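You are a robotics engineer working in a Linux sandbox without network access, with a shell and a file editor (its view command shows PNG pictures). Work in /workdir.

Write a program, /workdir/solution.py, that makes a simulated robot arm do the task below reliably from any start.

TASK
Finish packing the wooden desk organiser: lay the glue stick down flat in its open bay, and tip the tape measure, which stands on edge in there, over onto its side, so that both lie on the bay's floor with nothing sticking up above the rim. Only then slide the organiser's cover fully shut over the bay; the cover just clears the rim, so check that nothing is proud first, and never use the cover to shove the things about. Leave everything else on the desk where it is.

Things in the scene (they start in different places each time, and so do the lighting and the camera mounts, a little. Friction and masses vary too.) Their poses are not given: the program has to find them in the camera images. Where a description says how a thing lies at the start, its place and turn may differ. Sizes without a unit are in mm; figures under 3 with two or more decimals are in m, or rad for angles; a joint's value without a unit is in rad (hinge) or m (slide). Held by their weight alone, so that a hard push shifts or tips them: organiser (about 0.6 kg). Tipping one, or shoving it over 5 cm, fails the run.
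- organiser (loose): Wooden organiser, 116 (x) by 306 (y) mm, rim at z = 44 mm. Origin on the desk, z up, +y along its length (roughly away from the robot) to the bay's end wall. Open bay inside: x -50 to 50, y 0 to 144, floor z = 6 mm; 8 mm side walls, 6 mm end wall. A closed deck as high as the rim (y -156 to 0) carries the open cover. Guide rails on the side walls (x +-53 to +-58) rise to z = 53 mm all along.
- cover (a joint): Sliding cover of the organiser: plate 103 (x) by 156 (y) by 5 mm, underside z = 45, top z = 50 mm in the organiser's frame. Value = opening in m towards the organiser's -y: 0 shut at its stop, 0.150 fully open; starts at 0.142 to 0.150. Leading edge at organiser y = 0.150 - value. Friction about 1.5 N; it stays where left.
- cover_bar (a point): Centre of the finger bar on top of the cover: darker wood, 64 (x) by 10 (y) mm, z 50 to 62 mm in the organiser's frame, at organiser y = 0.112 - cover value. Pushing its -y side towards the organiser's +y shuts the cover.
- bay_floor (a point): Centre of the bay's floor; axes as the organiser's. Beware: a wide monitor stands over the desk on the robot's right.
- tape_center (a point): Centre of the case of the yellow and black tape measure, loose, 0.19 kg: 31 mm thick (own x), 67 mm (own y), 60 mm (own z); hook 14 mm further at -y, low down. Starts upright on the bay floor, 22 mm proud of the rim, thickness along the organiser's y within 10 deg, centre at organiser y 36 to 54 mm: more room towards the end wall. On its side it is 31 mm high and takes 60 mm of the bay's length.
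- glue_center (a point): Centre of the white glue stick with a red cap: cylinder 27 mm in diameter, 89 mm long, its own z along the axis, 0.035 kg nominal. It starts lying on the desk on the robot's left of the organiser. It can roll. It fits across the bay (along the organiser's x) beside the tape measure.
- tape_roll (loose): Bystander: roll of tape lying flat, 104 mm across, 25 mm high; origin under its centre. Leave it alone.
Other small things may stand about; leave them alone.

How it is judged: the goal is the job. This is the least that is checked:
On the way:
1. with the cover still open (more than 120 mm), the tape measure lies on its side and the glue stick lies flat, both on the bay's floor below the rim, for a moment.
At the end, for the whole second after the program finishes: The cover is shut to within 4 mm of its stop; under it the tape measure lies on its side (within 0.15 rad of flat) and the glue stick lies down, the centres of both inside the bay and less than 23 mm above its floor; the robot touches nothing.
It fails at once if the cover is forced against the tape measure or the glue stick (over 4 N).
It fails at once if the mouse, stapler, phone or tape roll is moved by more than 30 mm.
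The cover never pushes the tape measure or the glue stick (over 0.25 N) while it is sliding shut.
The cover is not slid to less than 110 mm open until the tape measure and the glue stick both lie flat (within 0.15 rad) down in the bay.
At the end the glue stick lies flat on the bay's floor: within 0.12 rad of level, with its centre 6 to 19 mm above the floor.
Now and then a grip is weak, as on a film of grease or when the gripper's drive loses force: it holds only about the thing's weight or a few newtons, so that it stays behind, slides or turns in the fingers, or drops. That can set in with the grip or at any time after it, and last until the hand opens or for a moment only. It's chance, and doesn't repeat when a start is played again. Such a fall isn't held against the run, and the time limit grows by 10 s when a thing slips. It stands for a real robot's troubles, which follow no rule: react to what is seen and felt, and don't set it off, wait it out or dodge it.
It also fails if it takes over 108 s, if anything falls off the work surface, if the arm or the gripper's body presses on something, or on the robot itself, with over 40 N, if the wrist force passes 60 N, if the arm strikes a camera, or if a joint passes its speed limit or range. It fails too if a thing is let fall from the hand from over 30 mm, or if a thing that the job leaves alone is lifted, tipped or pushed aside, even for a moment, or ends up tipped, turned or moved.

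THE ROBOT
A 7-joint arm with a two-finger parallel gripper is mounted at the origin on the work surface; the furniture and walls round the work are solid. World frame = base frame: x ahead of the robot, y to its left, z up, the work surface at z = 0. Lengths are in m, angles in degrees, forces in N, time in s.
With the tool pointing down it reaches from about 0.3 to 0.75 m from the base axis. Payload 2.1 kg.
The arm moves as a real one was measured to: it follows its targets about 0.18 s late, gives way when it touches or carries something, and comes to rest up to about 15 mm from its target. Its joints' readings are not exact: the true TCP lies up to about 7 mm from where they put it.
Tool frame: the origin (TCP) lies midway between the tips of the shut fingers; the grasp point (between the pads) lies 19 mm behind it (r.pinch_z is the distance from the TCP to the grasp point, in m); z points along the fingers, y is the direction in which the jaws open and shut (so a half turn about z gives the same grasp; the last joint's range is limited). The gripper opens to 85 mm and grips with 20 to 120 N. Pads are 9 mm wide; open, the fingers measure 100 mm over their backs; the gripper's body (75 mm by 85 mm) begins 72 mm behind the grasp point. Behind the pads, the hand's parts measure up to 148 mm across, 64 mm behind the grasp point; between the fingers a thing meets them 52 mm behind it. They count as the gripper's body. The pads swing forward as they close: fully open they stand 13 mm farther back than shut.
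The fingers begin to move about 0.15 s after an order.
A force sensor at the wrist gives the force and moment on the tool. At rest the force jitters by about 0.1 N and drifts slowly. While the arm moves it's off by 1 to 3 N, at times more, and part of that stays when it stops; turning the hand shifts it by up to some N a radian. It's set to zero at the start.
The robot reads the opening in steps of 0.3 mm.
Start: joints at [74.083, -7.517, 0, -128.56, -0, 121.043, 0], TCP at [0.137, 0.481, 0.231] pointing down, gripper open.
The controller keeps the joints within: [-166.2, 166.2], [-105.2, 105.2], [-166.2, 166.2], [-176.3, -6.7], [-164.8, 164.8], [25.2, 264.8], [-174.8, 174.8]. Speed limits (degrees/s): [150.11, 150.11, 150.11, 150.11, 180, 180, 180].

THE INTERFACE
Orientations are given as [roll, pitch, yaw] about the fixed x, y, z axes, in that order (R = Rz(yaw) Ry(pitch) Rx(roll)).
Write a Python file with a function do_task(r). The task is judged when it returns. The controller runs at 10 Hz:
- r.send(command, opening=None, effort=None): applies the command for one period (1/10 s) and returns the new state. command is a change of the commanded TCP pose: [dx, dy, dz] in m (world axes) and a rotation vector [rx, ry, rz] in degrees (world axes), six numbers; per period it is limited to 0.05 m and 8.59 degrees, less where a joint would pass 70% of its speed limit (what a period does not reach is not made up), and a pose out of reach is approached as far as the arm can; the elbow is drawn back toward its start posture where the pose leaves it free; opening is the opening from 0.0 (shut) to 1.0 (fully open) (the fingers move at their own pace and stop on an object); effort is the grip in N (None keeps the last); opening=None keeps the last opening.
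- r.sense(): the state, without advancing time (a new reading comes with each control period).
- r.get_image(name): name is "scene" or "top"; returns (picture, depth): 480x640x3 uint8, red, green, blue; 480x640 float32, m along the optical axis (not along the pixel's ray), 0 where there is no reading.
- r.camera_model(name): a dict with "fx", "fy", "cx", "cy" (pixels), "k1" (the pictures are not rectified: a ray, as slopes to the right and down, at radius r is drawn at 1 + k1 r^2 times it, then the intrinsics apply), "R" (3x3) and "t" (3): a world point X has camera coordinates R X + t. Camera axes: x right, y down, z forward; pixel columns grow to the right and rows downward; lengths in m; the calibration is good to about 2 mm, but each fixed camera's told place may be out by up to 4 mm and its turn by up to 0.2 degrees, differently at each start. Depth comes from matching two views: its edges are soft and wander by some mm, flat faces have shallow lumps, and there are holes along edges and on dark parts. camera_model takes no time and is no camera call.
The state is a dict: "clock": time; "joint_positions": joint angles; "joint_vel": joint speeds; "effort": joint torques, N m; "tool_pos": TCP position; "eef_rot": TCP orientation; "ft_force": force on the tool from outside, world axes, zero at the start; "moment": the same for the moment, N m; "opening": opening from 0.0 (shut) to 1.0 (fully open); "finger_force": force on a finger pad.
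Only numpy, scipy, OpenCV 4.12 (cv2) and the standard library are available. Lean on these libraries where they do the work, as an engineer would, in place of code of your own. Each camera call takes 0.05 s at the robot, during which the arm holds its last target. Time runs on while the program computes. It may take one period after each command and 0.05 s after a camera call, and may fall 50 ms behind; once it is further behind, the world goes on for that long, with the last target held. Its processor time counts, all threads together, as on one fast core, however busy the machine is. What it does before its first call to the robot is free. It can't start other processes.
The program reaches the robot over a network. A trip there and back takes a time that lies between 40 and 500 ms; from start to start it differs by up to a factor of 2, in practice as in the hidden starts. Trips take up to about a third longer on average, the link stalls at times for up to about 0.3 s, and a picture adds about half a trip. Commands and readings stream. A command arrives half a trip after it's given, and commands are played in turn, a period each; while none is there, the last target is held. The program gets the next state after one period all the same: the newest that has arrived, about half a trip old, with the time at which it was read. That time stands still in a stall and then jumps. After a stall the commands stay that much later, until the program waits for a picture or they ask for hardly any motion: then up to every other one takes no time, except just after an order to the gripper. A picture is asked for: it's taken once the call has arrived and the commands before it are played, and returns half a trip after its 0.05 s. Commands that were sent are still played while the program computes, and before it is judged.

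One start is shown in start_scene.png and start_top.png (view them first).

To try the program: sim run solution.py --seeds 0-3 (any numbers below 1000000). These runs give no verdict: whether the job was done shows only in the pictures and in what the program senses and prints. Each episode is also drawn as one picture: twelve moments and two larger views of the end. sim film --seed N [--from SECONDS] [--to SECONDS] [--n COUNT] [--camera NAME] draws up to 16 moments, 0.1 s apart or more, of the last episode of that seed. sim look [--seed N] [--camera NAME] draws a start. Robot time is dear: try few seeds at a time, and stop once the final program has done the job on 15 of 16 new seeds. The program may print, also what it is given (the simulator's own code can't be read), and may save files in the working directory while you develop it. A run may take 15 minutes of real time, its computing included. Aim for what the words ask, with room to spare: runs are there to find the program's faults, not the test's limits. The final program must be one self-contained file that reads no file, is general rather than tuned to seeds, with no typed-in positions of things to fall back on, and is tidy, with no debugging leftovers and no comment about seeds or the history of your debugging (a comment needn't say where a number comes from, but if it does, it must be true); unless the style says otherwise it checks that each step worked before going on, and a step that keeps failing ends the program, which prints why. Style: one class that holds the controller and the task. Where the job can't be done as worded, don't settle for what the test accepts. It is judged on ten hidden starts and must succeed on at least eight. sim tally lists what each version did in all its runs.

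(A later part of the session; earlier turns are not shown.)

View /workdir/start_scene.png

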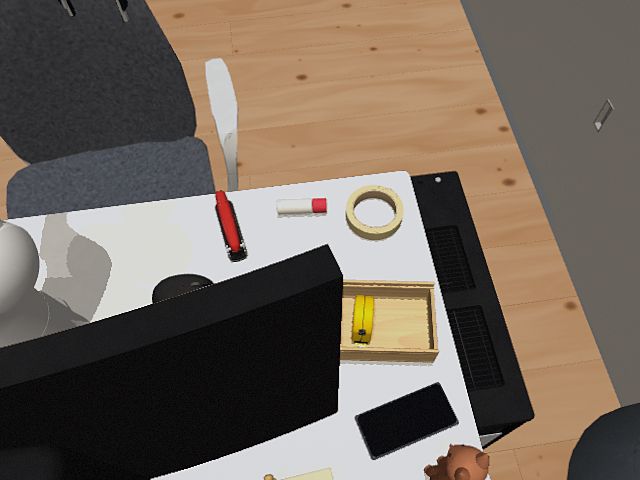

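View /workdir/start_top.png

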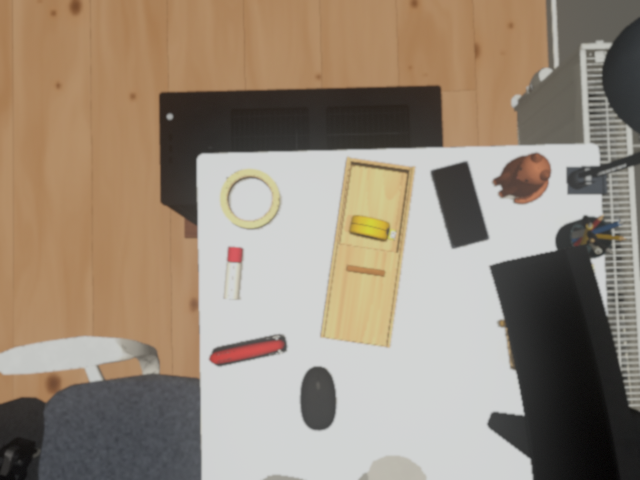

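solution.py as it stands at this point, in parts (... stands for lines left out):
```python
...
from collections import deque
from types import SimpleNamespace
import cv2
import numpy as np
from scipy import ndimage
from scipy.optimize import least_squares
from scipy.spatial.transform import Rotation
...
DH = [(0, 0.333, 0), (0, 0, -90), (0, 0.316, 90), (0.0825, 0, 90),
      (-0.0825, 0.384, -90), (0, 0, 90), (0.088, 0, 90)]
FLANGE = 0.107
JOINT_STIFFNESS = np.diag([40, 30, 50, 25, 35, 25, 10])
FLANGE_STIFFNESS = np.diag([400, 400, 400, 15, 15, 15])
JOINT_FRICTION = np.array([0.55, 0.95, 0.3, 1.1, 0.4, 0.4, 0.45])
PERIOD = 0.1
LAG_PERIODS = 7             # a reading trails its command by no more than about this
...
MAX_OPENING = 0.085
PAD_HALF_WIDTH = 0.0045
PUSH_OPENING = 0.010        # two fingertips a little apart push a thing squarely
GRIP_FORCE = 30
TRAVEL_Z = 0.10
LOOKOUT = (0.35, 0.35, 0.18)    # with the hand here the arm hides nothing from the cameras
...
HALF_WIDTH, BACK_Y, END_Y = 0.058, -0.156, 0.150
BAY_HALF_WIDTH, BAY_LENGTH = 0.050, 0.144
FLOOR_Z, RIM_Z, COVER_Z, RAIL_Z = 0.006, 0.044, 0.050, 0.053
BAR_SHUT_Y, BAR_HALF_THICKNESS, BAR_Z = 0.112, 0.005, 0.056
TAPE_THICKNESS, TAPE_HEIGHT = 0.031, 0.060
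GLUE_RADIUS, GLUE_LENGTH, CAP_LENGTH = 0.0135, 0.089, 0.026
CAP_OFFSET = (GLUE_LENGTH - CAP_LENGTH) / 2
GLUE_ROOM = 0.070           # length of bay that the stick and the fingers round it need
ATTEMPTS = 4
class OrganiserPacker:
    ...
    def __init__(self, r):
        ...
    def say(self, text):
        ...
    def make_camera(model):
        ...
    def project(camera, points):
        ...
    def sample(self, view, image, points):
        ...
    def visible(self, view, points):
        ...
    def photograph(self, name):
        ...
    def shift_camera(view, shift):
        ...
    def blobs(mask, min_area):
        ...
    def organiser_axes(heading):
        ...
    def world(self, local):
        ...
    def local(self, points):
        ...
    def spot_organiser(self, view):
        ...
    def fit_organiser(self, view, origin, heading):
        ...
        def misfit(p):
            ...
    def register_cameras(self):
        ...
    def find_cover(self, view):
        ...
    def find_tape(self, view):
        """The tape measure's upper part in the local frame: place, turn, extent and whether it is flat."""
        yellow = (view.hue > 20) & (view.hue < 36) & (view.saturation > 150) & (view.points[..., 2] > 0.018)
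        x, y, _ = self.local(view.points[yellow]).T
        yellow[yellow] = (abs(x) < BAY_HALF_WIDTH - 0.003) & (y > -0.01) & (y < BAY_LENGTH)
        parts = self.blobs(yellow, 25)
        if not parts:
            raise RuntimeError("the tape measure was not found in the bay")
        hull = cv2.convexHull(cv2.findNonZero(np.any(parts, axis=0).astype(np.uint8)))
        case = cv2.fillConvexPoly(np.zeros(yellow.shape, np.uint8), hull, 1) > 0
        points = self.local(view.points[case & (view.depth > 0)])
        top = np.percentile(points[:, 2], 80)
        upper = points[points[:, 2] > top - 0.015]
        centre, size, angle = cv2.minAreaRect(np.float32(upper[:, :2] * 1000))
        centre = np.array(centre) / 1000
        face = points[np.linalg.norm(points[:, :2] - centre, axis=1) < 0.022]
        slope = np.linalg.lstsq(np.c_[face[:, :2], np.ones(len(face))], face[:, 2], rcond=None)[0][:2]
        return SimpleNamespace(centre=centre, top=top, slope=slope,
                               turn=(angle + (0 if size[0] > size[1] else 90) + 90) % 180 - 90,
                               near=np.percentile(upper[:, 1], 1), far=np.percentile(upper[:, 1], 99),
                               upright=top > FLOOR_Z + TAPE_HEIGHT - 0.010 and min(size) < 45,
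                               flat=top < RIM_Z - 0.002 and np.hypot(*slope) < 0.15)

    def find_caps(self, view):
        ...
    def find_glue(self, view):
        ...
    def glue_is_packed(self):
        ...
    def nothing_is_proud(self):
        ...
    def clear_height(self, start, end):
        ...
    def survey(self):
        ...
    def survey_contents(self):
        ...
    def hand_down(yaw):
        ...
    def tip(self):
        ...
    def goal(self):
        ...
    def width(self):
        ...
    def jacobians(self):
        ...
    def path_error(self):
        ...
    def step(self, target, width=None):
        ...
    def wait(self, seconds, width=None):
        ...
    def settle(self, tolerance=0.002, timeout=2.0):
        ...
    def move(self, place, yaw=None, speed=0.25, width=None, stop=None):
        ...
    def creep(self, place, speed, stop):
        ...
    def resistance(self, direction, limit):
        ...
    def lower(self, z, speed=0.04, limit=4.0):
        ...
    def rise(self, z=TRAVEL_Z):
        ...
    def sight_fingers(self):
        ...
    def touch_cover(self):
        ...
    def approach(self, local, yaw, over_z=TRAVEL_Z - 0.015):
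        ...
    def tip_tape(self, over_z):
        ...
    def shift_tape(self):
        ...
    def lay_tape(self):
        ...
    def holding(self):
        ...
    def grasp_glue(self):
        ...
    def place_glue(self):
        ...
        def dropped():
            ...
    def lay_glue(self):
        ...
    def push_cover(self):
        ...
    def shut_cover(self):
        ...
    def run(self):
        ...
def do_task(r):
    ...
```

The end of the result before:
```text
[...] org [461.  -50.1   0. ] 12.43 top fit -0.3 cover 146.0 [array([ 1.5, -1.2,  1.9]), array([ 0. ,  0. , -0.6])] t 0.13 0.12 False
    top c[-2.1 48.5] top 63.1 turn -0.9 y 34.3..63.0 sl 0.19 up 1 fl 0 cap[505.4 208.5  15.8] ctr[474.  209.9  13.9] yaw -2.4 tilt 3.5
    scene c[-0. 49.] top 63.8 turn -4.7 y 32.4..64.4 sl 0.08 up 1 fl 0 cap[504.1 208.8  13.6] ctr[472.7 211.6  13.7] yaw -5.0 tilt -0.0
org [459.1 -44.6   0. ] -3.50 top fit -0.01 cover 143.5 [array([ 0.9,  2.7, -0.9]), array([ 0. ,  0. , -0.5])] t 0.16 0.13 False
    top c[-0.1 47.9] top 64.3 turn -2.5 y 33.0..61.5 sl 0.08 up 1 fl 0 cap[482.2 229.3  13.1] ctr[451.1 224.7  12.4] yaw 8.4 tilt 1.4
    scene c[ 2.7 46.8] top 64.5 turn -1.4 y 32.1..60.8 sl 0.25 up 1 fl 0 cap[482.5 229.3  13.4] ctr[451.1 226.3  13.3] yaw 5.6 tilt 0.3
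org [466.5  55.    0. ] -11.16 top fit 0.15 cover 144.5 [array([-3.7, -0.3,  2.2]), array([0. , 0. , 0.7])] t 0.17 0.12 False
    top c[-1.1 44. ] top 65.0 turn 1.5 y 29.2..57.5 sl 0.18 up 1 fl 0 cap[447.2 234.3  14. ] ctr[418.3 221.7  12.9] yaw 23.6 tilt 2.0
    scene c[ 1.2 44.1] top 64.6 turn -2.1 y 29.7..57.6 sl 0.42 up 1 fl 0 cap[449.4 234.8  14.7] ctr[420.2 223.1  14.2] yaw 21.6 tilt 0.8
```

```bash
cd /workdir; python3 - <<'E'
s=open('solution.py').read()
s=s.replace('''        return SimpleNamespace(centre=centre, top=top, slope=slope,
                               turn=(angle + (0 if size[0] > size[1] else 90) + 90) % 180 - 90,
''','''        lengthwise = np.linalg.eigh(np.cov(upper[:, :2].T))[1][:, 1]
        return SimpleNamespace(centre=centre, top=top, slope=slope,
                               turn=np.degrees(np.arctan(lengthwise[1] / lengthwise[0])),
''').replace("centre, size, angle = cv2.minAreaRect(np.float32(upper","centre, size, _ = cv2.minAreaRect(np.float32(upper")
open('solution.py','w').write(s)
E
cat > tail.py <<'E'


import pickle, time, sys
class Rec:
    def __init__(s,r): s.r=r; s.log=[]; s.shots=[]; s.p=None
    def camera_model(s,n): return s.r.camera_model(n)
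    def sense(s): return s.r.sense()
    def get_image(s,n):
        im=s.r.get_image(n); s.shots.append((n,im,s.r.sense())); return im
    def send(s,c,o=None,e=None):
        st=s.r.send(c,o,e); f=sys._getframe(2); names=[]
        while f and f.f_code.co_name!='run': names.append(f.f_code.co_name); f=f.f_back
        p=s.p
        s.log.append(dict(st=st,goal=p.local(p.goal),tip=p.local(st['tool_pos']-p.arm_offset),yaw=p.target[3],trim=p.trim.copy(),f=p.organiser_axes(p.heading)@st['ft_force'],where='/'.join(names[::-1][-3:]))); return st
def do_task(r):
    rec=Rec(r); p=rec.p=Dev(rec) if 'Dev' in globals() else OrganiserPacker(rec)
    fit=p.fit_organiser; fits=[]
    def f(*a):
        o=fit(*a); fits.append(o); return o
    p.fit_organiser=f
    try: p.run()
    finally:
        if len(fits)>2: print('organiser moved',np.round((fits[-1][0]-fits[1][0])*1e3,1),round(fits[-1][1]-fits[0][1],2))
        name='data/r%d.pkl'%int(time.time()*1000); print(name)
        pickle.dump(dict(log=rec.log,shots=rec.shots,top_m=r.camera_model('top'),scene_m=r.camera_model('scene')),open(name,'wb'))
E
cat > show.py <<'E'
import pickle,sys,numpy as np,cv2,glob
np.set_printoptions(precision=1,suppress=True,linewidth=200,floatmode='fixed')
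f=sys.argv[1] if sys.argv[1]!='-' else sorted(glob.glob('data/r*.pkl'))[-1]
d=pickle.load(open(f,'rb')); a,b,k=float(sys.argv[2]),float(sys.argv[3]),int(sys.argv[4])
for l in d['log'][::k]:
    s=l['st']
    if a<=s['clock']<=b: print('%.1f'%s['clock'],l['goal']*1e3,l['tip']*1e3,'F',l['f'],'w%.1f'%(s['opening']*85),'ff%.0f'%s['finger_force'],l['where'])
ims=[]
for n,(im,de),s in d['shots']:
    c=(im[110:380,190:460] if n=='top' else im[110:380,230:500])[...,::-1]
    c=cv2.resize(c,(480,480),interpolation=cv2.INTER_CUBIC); cv2.putText(c,'%.1f'%s['clock'],(5,20),0,.7,(255,0,0),2); ims.append(c)
while len(ims)%4: ims.append(ims[0]*0)
cv2.imwrite('z.png',np.vstack([np.hstack(ims[i:i+4]) for i in range(0,len(ims),4)]))
E
cat solution.py tail.py > dev.py; sim run dev.py --seeds 0; python3 show.py - 0 200 3
```

View /workdir/z.png

```text
seed 0: ran (49.58 s, 0.32 s of it while the program computed)
  peaks (forces smoothed over 0.04 s; joint_speed as a share of its limit): {'wrist_N': 5.51, 'joint_speed': 0.39}
  printed:
    [  9.9 s] arm offset [ 8.  -0.3  3. ] mm
    [  9.9 s] tape measure: top 65 mm, y 37 to 66 mm
    [ 14.6 s] tape measure: top 37 mm, y 73 to 129 mm
    [ 25.1 s] cap in hand [25.5  2.1  7.2] mm, width 23.6
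    [ 30.6 s] glue stick set down at [ 6.3 38.5 10.5] mm
    [ 47.5 s] cover 0.5 mm open
    [ 47.5 s] done
    organiser moved [ 3.6 -0.3  0. ] 0.11
    data/r1799225651147.pkl
seed 0 drawn, picture: /workdir/pics/film_10_0.png
1 run
0.7 [-360.6 -420.1  232.1] [-360.6 -420.1  232.1] F [ 0.0 -0.0  0.1] w85.1 ff0 sight_fingers/move
1.0 [-344.8 -389.1  224.6] [-359.6 -416.6  230.9] F [-0.1 -1.1 -0.3] w71.7 ff0 sight_fingers/move
1.3 [-304.3 -309.9  205.7] [-340.3 -367.8  217.8] F [ 0.0 -1.6  0.0] w50.1 ff0 sight_fingers/move
1.6 [-249.8 -203.2  180.2] [-296.1 -277.2  198.3] F [-1.4 -1.0  0.5] w50.1 ff0 sight_fingers/move
1.9 [-191.7  -89.5  153.0] [-237.2 -174.4  177.3] F [-0.4  0.9  0.3] w50.1 ff0 sight_fingers/move
2.2 [-140.7   10.3  129.1] [-174.3  -76.0  150.1] F [ 0.8 -1.5 -0.6] w50.1 ff0 sight_fingers/move
2.5 [-107.3   75.7  113.4] [-130.7   17.6  130.4] F [-0.2 -0.3 -0.1] w50.1 ff0 sight_fingers/move
2.8 [-100.0   90.0  110.0] [-95.9  85.0 111.4] F [ 0.6  0.8 -0.5] w50.1 ff0 sight_fingers/settle
3.1 [-100.0   90.0  110.0] [-96.2  94.7 106.6] F [-0.4 -0.0 -0.1] w50.1 ff0 sight_fingers/settle
3.4 [-100.0   90.0  110.0] [-100.6   91.4  106.7] F [ 0.1 -0.3  0.1] w50.1 ff0 sight_fingers/settle
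3.7 [-100.0   90.0  110.0] [-103.3   89.5  107.7] F [ 0.0 -0.3 -0.2] w50.1 ff0 sight_fingers/settle
4.0 [-100.0   90.0  110.0] [-103.9   89.8  111.0] F [-0.0 -0.2  0.0] w50.1 ff0 sight_fingers/settle
4.3 [-100.0   90.0  110.0] [-100.8   88.9  111.6] F [-0.0 -0.2 -0.2] w50.1 ff0 sight_fingers/settle
4.9 [-98.3  82.2 110.0] [-98.5  80.8 110.6] F [ 0.1 -0.3 -0.1] w50.1 ff0 touch_cover/move
5.1 [-92.9  76.9 108.9] [-98.5  80.7 110.2] F [ 0.1 -0.5 -0.7] w39.3 ff0 touch_cover/move
5.5 [-78.8  63.4 106.0] [-91.3  75.2 107.8] F [-0.1 -0.3  0.0] w10.2 ff0 touch_cover/move
5.8 [-59.6  44.9 102.1] [-78.3  61.1 104.1] F [0.2 0.8 0.2] w10.2 ff0 touch_cover/move
6.1 [-38.7  24.8  97.9] [-59.4  42.4 100.0] F [-0.7  0.1  0.5] w10.2 ff0 touch_cover/move
6.4 [-19.5   6.3  94.0] [-37.5  23.3  95.8] F [ 0.4  0.3 -0.0] w10.2 ff0 touch_cover/move
6.7 [-5.4 -7.3 91.1] [-16.5   4.9  92.1] F [ 0.3  1.2 -0.2] w10.2 ff0 touch_cover/move
7.0 [ -0.0 -12.5  90.0] [-2.8 -7.8 89.8] F [ 0.6  0.3 -0.1] w10.2 ff0 touch_cover/move
7.3 [ -0.0 -12.5  71.4] [  1.1 -12.1  87.3] F [0.2 0.2 0.2] w10.2 ff0 touch_cover/move
7.6 [ -0.0 -12.5  68.0] [  2.2 -13.7  71.4] F [ 0.2  0.5 -0.7] w10.2 ff0 touch_cover/settle
7.8 [ -0.0 -12.5  68.0] [  1.5 -14.6  66.8] F [ 0.4  0.6 -0.1] w10.2 ff0 touch_cover/settle
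8.2 [ -0.0 -12.5  65.0] [  0.2 -14.0  67.4] F [0.4 0.4 0.0] w10.2 ff0 touch_cover/lower/creep
8.5 [ -0.0 -12.5  60.6] [  0.8 -12.6  66.2] F [0.6 0.3 0.1] w10.2 ff0 touch_cover/lower/creep
8.7 [ -0.0 -12.5  56.2] [  1.3 -12.3  61.8] F [0.3 0.8 0.1] w10.2 ff0 touch_cover/lower/creep
9.1 [ -0.0 -12.5  51.7] [  0.9 -12.3  57.6] F [ 0.7  0.1 -0.0] w10.2 ff0 touch_cover/lower/creep
9.4 [ -0.0 -12.5  47.3] [  0.4 -12.4  53.2] F [ 0.1  0.6 -0.0] w10.2 ff0 touch_cover/lower/creep
9.7 [  0.4 -12.0  50.0] [  0.4 -12.0  50.0] F [ 1.6 -0.9  4.5] w10.2 ff2 touch_cover/move
9.9 [ -0.0 -12.5  55.0] [  0.4 -11.3  50.6] F [0.5 0.5 0.1] w10.2 ff0 tip_tape/approach/move
10.3 [ 0.9 11.0 55.0] [-0.5 -9.6 54.2] F [ 0.4 -0.2 -0.5] w10.2 ff0 tip_tape/approach/move
10.6 [ 1.4 23.8 55.0] [ 3.2 10.4 59.3] F [0.4 0.9 0.3] w10.2 ff0 tip_tape/approach/settle
10.9 [ 1.4 23.8 55.0] [ 3.9 24.4 56.6] F [ 0.6  0.4 -0.0] w10.2 ff0 tip_tape/approach/settle
11.2 [ 1.4 23.8 55.0] [ 1.0 24.0 54.7] F [ 0.4  0.0 -0.2] w10.2 ff0 tip_tape/approach/settle
11.5 [ 1.4 23.8 54.0] [-0.3 23.6 54.4] F [ 0.4  0.2 -0.3] w10.2 ff0 approach/lower/creep
11.8 [ 1.4 23.8 54.0] [ 0.3 23.6 54.0] F [0.5 0.5 0.0] w10.2 ff0 approach/lower/creep
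12.1 [ 1.2 25.3 54.0] [ 1.5 24.0 54.0] F [ 0.4  0.5 -0.3] w10.2 ff0 lay_tape/tip_tape/move
12.4 [ 0.5 32.0 54.9] [ 2.0 25.6 54.1] F [ 0.1  0.4 -0.2] w10.2 ff0 lay_tape/tip_tape/creep
12.7 [-0.1 38.7 57.5] [ 1.7 31.5 54.8] F [0.5 0.2 0.1] w10.2 ff0 lay_tape/tip_tape/creep
13.0 [-0.8 45.4 60.1] [ 0.9 38.0 57.2] F [0.8 0.4 0.2] w10.2 ff0 lay_tape/tip_tape/creep
13.3 [-1.5 52.1 62.8] [-0.8 44.9 59.9] F [ 0.4 -0.1 -0.3] w10.2 ff0 lay_tape/tip_tape/creep
13.6 [-2.2 58.8 65.4] [-2.3 52.1 62.8] F [ 0.5  0.5 -0.3] w10.2 ff0 lay_tape/tip_tape/creep
13.9 [-2.9 65.5 68.0] [-3.2 58.7 65.5] F [0.4 0.1 0.0] w10.2 ff0 lay_tape/tip_tape/creep
14.2 [-2.9 65.5 68.0] [-3.7 64.8 67.7] F [0.2 0.5 0.1] w10.2 ff0 lay_tape/tip_tape/creep
14.5 [-2.9 65.5 79.3] [-3.7 65.6 67.5] F [0.5 0.3 0.0] w10.2 ff0 lay_tape/rise/move
15.0 [ -2.9  65.5 100.0] [-5.1 67.6 98.6] F [0.7 0.3 0.5] w10.2 ff0 lay_glue/grasp_glue/move
15.4 [-28.5  43.7 100.0] [ -8.7  64.2 100.1] F [ 1.2  1.1 -0.1] w24.6 ff0 lay_glue/grasp_glue/move
15.7 [-84.8  -4.4 100.0] [-48.3  33.0  96.4] F [ 0.9  2.1 -0.3] w48.1 ff0 lay_glue/grasp_glue/move
16.0 [-141.1  -52.5  100.0] [-112.1  -20.4   97.6] F [-0.2  0.4 -0.4] w48.1 ff0 lay_glue/grasp_glue/move
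16.3 [-166.7  -74.3  100.0] [-159.9  -65.6   98.4] F [ 0.3  0.3 -0.3] w48.1 ff0 lay_glue/grasp_glue/move
16.6 [-166.7  -74.3   71.8] [-170.8  -77.2   94.8] F [0.5 0.3 0.5] w48.1 ff0 lay_glue/grasp_glue/move
16.9 [-166.7  -74.3   43.5] [-167.8  -76.4   69.3] F [0.8 1.0 0.4] w48.1 ff0 lay_glue/grasp_glue/settle
17.2 [-166.7  -74.3   43.5] [-166.8  -77.7   38.9] F [ 0.4  0.4 -0.6] w48.1 ff0 lay_glue/grasp_glue/settle
17.5 [-166.7  -74.3   43.5] [-167.2  -77.4   38.1] F [ 0.8  0.6 -0.0] w48.1 ff0 lay_glue/grasp_glue/settle
17.8 [-166.7  -74.3   43.5] [-167.1  -75.7   40.2] F [ 0.3  0.3 -0.2] w48.1 ff0 lay_glue/grasp_glue/settle
18.1 [-166.7  -74.3   43.5] [-167.4  -74.1   44.5] F [0.1 0.5 0.3] w48.1 ff0 lay_glue/grasp_glue/settle
18.4 [-166.7  -74.3   39.7] [-166.9  -74.1   45.3] F [0.4 0.4 0.0] w48.1 ff0 grasp_glue/lower/creep
18.7 [-166.7  -74.3   28.2] [-166.5  -74.0   42.9] F [ 0.4  0.6 -0.1] w48.1 ff0 grasp_glue/lower/creep
19.0 [-166.7  -74.3   16.8] [-166.0  -74.4   29.2] F [ 0.7  0.2 -0.3] w48.1 ff0 grasp_glue/lower/creep
19.2 [-166.7  -74.3    5.3] [-165.8  -74.8   18.1] F [0.5 0.0 0.1] w48.1 ff0 grasp_glue/lower/creep
19.6 [-166.7  -74.3    1.5] [-165.7  -75.3    6.6] F [ 0.5  0.7 -0.1] w48.1 ff0 grasp_glue/lower/creep
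19.9 [-166.7  -74.3    1.5] [-166.2  -75.0    3.1] F [ 0.9  0.3 -0.2] w48.1 ff0 lay_glue/grasp_glue/wait
20.2 [-166.7  -74.3    1.5] [-167.9  -72.7    4.2] F [ 0.6 -0.0  3.8] w24.9 ff12 lay_glue/grasp_glue/wait
20.4 [-166.7  -74.3    1.5] [-168.3  -72.2    4.4] F [0.5 0.2 1.0] w23.6 ff29 lay_glue/grasp_glue/wait
20.8 [-166.7  -74.3    5.1] [-168.3  -72.2    4.4] F [0.5 0.1 1.6] w23.6 ff29 lay_glue/place_glue/move
21.1 [-166.7  -74.3   43.7] [-166.8  -73.7    6.8] F [ 0.7  0.6 -1.2] w23.6 ff29 lay_glue/place_glue/move
21.4 [-166.7  -74.3   82.3] [-164.8  -73.0   45.1] F [ 0.3  0.2 -0.5] w23.6 ff29 lay_glue/place_glue/move
21.7 [-160.3  -70.0   85.9] [-162.5  -72.8   84.6] F [0.3 0.1 0.4] w23.6 ff29 lay_glue/place_glue/move
21.9 [-131.9  -51.0   85.9] [-154.3  -67.2   87.7] F [-0.4  0.1 -0.3] w23.6 ff29 lay_glue/place_glue/move
22.1 [-90.7 -23.3  85.9] [-136.8  -55.2   87.2] F [-0.1  0.2 -1.1] w23.6 ff29 lay_glue/place_glue/move
22.6 [-47.6   5.6  85.9] [-81.5 -21.4  87.1] F [ 0.3 -0.5  0.2] w23.6 ff29 lay_glue/place_glue/move
22.9 [-13.7  28.4  85.9] [-47.5  -1.7  87.7] F [ 0.2  0.6 -0.9] w23.6 ff29 lay_glue/place_glue/move
23.1 [-0.0 37.6 85.9] [-14.8  23.7  85.7] F [ 0.7  0.4 -0.1] w23.6 ff29 lay_glue/place_glue/settle
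23.5 [-0.0 37.6 85.9] [ 3.7 37.0 84.5] F [ 1.3  0.2 -0.4] w23.6 ff29 lay_glue/place_glue/settle
23.8 [-0.0 37.6 85.9] [ 4.6 37.8 84.5] F [ 1.0 -0.3 -0.4] w23.6 ff29 lay_glue/place_glue/settle
24.1 [-0.0 37.6 85.9] [ 3.5 38.1 84.8] F [ 1.0 -0.0 -0.8] w23.6 ff29 lay_glue/place_glue/settle
24.4 [-0.0 37.6 85.9] [ 1.3 37.5 84.8] F [ 1.0 -0.0 -0.4] w23.6 ff29 lay_glue/place_glue/settle
25.1 [-0.0 37.6 85.9] [-1.6 36.8 85.0] F [ 1.0  0.1 -0.5] w23.6 ff29 lay_glue/place_glue/wait
25.4 [ 4.5 37.6 85.9] [-1.6 37.2 85.3] F [ 0.9 -0.4 -0.5] w23.6 ff29 lay_glue/place_glue/move
25.7 [ 6.0 37.6 73.4] [ 4.4 39.1 85.4] F [ 1.1 -0.1 -0.1] w23.6 ff29 lay_glue/place_glue/move
25.8 [ 6.0 37.6 61.0] [ 5.6 39.0 82.9] F [ 0.8 -0.0  0.3] w23.6 ff29 lay_glue/place_glue/settle
26.3 [ 6.0 37.6 61.0] [ 4.8 36.5 59.9] F [ 1.0  0.2 -0.2] w23.6 ff29 lay_glue/place_glue/settle
26.6 [ 6.0 37.6 61.0] [ 4.4 36.4 59.9] F [ 1.1 -0.1 -0.3] w23.6 ff29 lay_glue/place_glue/settle
26.9 [ 6.0 37.6 61.0] [ 5.1 36.6 59.9] F [ 1.2 -0.3 -0.5] w23.6 ff29 lay_glue/place_glue/settle
27.1 [ 6.0 37.6 61.0] [ 5.6 36.7 59.8] F [ 1.1  0.0 -0.6] w23.6 ff29 lay_glue/place_glue/settle
27.4 [ 6.0 37.6 61.0] [ 5.8 36.8 59.8] F [ 1.0  0.0 -0.5] w23.6 ff29 lay_glue/place_glue/settle
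27.8 [ 6.0 37.6 61.0] [ 5.6 36.9 60.2] F [ 0.8 -0.1 -0.5] w23.6 ff29 lay_glue/place_glue/settle
28.1 [ 6.0 37.6 56.0] [ 4.7 37.5 61.6] F [ 1.0 -0.1 -0.2] w23.6 ff29 lay_glue/place_glue/creep
28.4 [ 6.0 37.6 48.6] [ 4.4 37.9 61.9] F [ 0.8 -0.0 -0.1] w23.6 ff29 lay_glue/place_glue/creep
28.4 [ 6.0 37.6 41.2] [ 4.5 38.0 61.4] F [ 1.0 -0.4  0.0] w23.6 ff29 lay_glue/place_glue/creep
28.9 [ 6.0 37.6 33.7] [ 5.6 38.2 48.8] F [ 1.0  0.1 -0.2] w23.6 ff29 lay_glue/place_glue/creep
29.3 [ 6.0 37.6 26.3] [ 6.4 38.2 40.1] F [ 1.0 -0.2 -0.3] w23.6 ff29 lay_glue/place_glue/creep
29.6 [ 6.0 37.6 18.9] [ 6.7 37.9 31.6] F [ 0.6 -0.2 -0.7] w23.6 ff29 lay_glue/place_glue/creep
29.9 [ 6.0 37.6 11.4] [ 6.7 37.6 23.5] F [ 0.5  0.2 -0.6] w23.6 ff29 lay_glue/place_glue/creep
30.1 [ 6.0 37.6  4.0] [ 6.7 37.4 15.7] F [ 1.1 -0.2 -0.1] w23.6 ff29 lay_glue/place_glue/creep
30.5 [ 6.0 37.6  4.0] [ 6.5 38.0 10.5] F [ 1.4 -0.4  3.0] w23.6 ff30 lay_glue/place_glue/creep
30.8 [ 6.5 38.0 10.5] [ 6.2 38.8 10.5] F [ 1.4 -0.9  4.1] w23.6 ff30 lay_glue/place_glue/wait
31.1 [ 6.5 38.0 10.5] [ 6.3 38.3 10.5] F [1.0 0.0 0.3] w33.4 ff0 lay_glue/place_glue/wait
31.4 [ 6.5 38.0 14.3] [ 6.4 37.5 10.2] F [0.9 0.1 0.1] w35.0 ff0 survey/rise/move
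31.6 [ 6.5 38.0 55.2] [ 6.6 36.8 10.8] F [ 0.9  0.1 -0.4] w35.0 ff0 survey/rise/move
31.8 [ 6.5 38.0 96.2] [ 6.5 36.3 20.4] F [ 0.5  0.6 -0.8] w35.0 ff0 survey/rise/move
32.2 [ -1.0  32.4 102.0] [ 5.9 34.2 86.3] F [ 0.8 -0.0  0.2] w35.0 ff0 survey_contents/survey/move
32.6 [-35.2   6.6 111.4] [  2.5  30.8 102.6] F [1.6 0.2 0.4] w35.0 ff0 survey_contents/survey/move
32.9 [-88.0 -33.4 126.0] [-28.1  16.7 106.4] F [ 2.0  1.3 -0.7] w35.0 ff0 survey_contents/survey/move
33.2 [-149.3  -79.9  142.9] [-80.6 -19.6 120.7] F [0.2 1.5 0.3] w35.0 ff0 survey_contents/survey/move
33.5 [-209.0 -125.0  159.3] [-136.4  -63.4  137.8] F [-0.3  0.1  0.2] w35.0 ff0 survey_contents/survey/move
33.8 [-256.7 -161.1  172.4] [-194.9 -116.1  152.6] F [ 0.8  1.9 -0.2] w35.0 ff0 survey_contents/survey/move
34.1 [-282.5 -180.6  179.5] [-242.5 -154.0  171.3] F [ 0.3  0.6 -0.1] w35.0 ff0 survey_contents/survey/move
35.2 [-284.1 -182.3  180.0] [-282.4 -181.2  182.9] F [ 0.3  0.7 -0.1] w35.0 ff0 push_cover/approach/move
35.5 [-250.6 -167.4  168.8] [-277.4 -176.7  180.9] F [ 0.3 -0.6  0.8] w19.3 ff0 push_cover/approach/move
35.8 [-172.3 -132.6  142.6] [-237.1 -153.1  160.1] F [-1.0  0.6 -0.7] w10.2 ff0 push_cover/approach/move
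36.1 [-82.8 -92.8 112.7] [-154.3 -114.1  132.3] F [-1.1  0.8  1.0] w10.2 ff0 push_cover/approach/move
36.3 [-15.7 -63.0  90.3] [-70.3 -79.5 106.7] F [ 1.9  0.6 -0.1] w10.2 ff0 push_cover/approach/move
36.6 [  0.0 -56.0  85.0] [ -9.4 -58.8  91.3] F [ 1.9  1.0 -0.5] w10.2 ff0 push_cover/approach/settle
37.0 [  0.0 -56.0  85.0] [  0.4 -55.4  81.6] F [ 0.3  0.5 -0.2] w10.2 ff0 push_cover/approach/settle
37.3 [  0.0 -56.0  85.0] [ -0.7 -55.7  81.6] F [0.5 0.6 0.4] w10.2 ff0 push_cover/approach/settle
37.5 [  0.0 -56.0  85.0] [ -1.4 -55.4  82.5] F [ 0.7  0.7 -0.1] w10.2 ff0 push_cover/approach/settle
37.9 [  0.0 -56.0  77.5] [ -1.5 -54.5  84.1] F [0.4 0.4 0.3] w10.2 ff0 approach/lower/creep
38.2 [  0.0 -56.0  66.2] [ -0.4 -55.0  78.1] F [0.5 0.2 0.3] w10.2 ff0 approach/lower/creep
38.5 [  0.0 -56.0  55.0] [  0.6 -55.8  65.5] F [0.5 0.4 0.2] w10.2 ff0 approach/lower/creep
38.8 [  0.0 -56.0  55.0] [  0.9 -56.6  56.0] F [ 0.4  0.8 -0.2] w10.2 ff0 approach/lower/creep
39.1 [  0.0 -52.0  55.0] [  1.3 -56.8  55.4] F [ 0.3  0.6 -0.0] w10.2 ff0 shut_cover/push_cover/creep
39.4 [  0.0 -40.2  55.0] [  1.9 -53.8  56.3] F [-0.0 -0.1  0.1] w10.2 ff0 shut_cover/push_cover/creep
39.6 [  0.0 -28.3  55.0] [  2.8 -43.1  57.4] F [ 0.5 -1.2  1.6] w10.2 ff1 shut_cover/push_cover/creep
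40.0 [  0.0 -16.4  55.0] [  2.8 -31.7  57.5] F [ 0.8 -1.4  1.3] w10.2 ff1 shut_cover/push_cover/creep
40.2 [ 0.0 -4.5 55.0] [  2.8 -20.5  57.4] F [ 1.5 -1.3  2.4] w10.2 ff1 shut_cover/push_cover/creep
40.6 [ 0.0  7.4 55.0] [ 2.6 -7.2 57.3] F [ 1.5 -1.0  2.1] w10.2 ff1 shut_cover/push_cover/creep
40.9 [-0.0 19.2 55.0] [ 1.7  4.3 56.1] F [ 1.3 -1.5  2.1] w10.2 ff1 shut_cover/push_cover/creep
41.1 [-0.0 31.1 55.0] [ 1.0 15.5 55.3] F [ 1.7 -1.4  2.4] w10.2 ff1 shut_cover/push_cover/creep
41.5 [ 0.0 43.0 55.0] [ 0.6 28.0 54.9] F [ 1.7 -0.9  1.7] w10.2 ff1 shut_cover/push_cover/creep
41.8 [ 0.0 54.9 55.0] [ 0.5 39.4 54.8] F [ 1.3 -1.1  2.0] w10.2 ff1 shut_cover/push_cover/creep
42.1 [-0.0 66.7 55.0] [ 0.5 51.9 54.9] F [ 1.5 -1.0  2.0] w10.2 ff1 shut_cover/push_cover/creep
42.4 [-0.0 78.6 55.0] [ 0.6 63.3 55.0] F [ 1.9 -1.1  2.0] w10.2 ff1 shut_cover/push_cover/creep
42.7 [-0.0 90.5 55.0] [ 0.6 74.7 55.0] F [ 2.0 -0.7  1.9] w10.2 ff1 shut_cover/push_cover/creep
43.0 [-0.0 90.5 55.0] [ 0.5 86.0 55.0] F [ 1.8 -0.9  1.7] w10.2 ff1 shut_cover/push_cover/creep
43.3 [-0.0 92.8 55.0] [-1.1 88.3 53.5] F [ 1.4 -0.5  1.2] w10.2 ff1 shut_cover/push_cover/creep
43.6 [-0.0 96.2 55.0] [-1.4 89.8 53.4] F [ 1.5 -1.1  1.0] w10.2 ff1 shut_cover/push_cover/creep
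43.9 [ 0.0 99.6 55.0] [-1.3 93.5 53.5] F [ 1.3 -1.3  0.8] w10.2 ff1 shut_cover/push_cover/creep
44.1 [  0.0 103.1  55.0] [-1.3 97.1 53.5] F [ 1.0 -1.0  0.4] w10.2 ff1 shut_cover/push_cover/creep
44.4 [  0.0 106.5  55.0] [-1.3 99.4 53.6] F [ 0.8 -2.1  0.5] w10.2 ff1 shut_cover/push_cover/creep
44.8 [  0.0 106.5  55.0] [ -1.9 101.8  53.7] F [ 0.5 -1.7 -0.0] w10.2 ff1 shut_cover/push_cover/creep
45.0 [ 0.0 97.1 55.0] [ -1.8 102.0  53.7] F [ 0.5 -1.7 -0.5] w10.2 ff1 shut_cover/push_cover/move
45.4 [-0.0 93.8 66.7] [ -2.0 101.5  53.7] F [0.6 0.6 0.0] w10.2 ff0 survey/rise/move
45.6 [-0.0 93.8 96.7] [-2.4 99.5 57.5] F [ 1.1  0.0 -0.6] w10.2 ff0 survey/rise/move
46.0 [-10.9  83.2 103.1] [-3.2 99.3 95.1] F [0.4 0.6 0.1] w10.2 ff0 shut_cover/survey/move
46.2 [-59.3  36.2 116.7] [-11.6  92.6 105.0] F [1.7 1.3 0.3] w10.2 ff0 shut_cover/survey/move
46.6 [-129.5  -32.1  136.5] [-68.4  47.2 114.1] F [0.2 1.1 0.2] w10.2 ff0 shut_cover/survey/move
46.9 [-202.9 -103.4  157.1] [-139.4  -18.5  134.4] F [-0.6  0.9 -0.5] w10.2 ff0 shut_cover/survey/move
47.1 [-260.7 -159.6  173.4] [-197.1  -83.4  154.0] F [-0.1 -0.2  1.2] w10.2 ff0 shut_cover/survey/move
47.5 [-284.1 -182.3  180.0] [-259.7 -158.6  170.9] F [-0.1 -0.6  0.5] w10.2 ff0 shut_cover/survey/wait
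```

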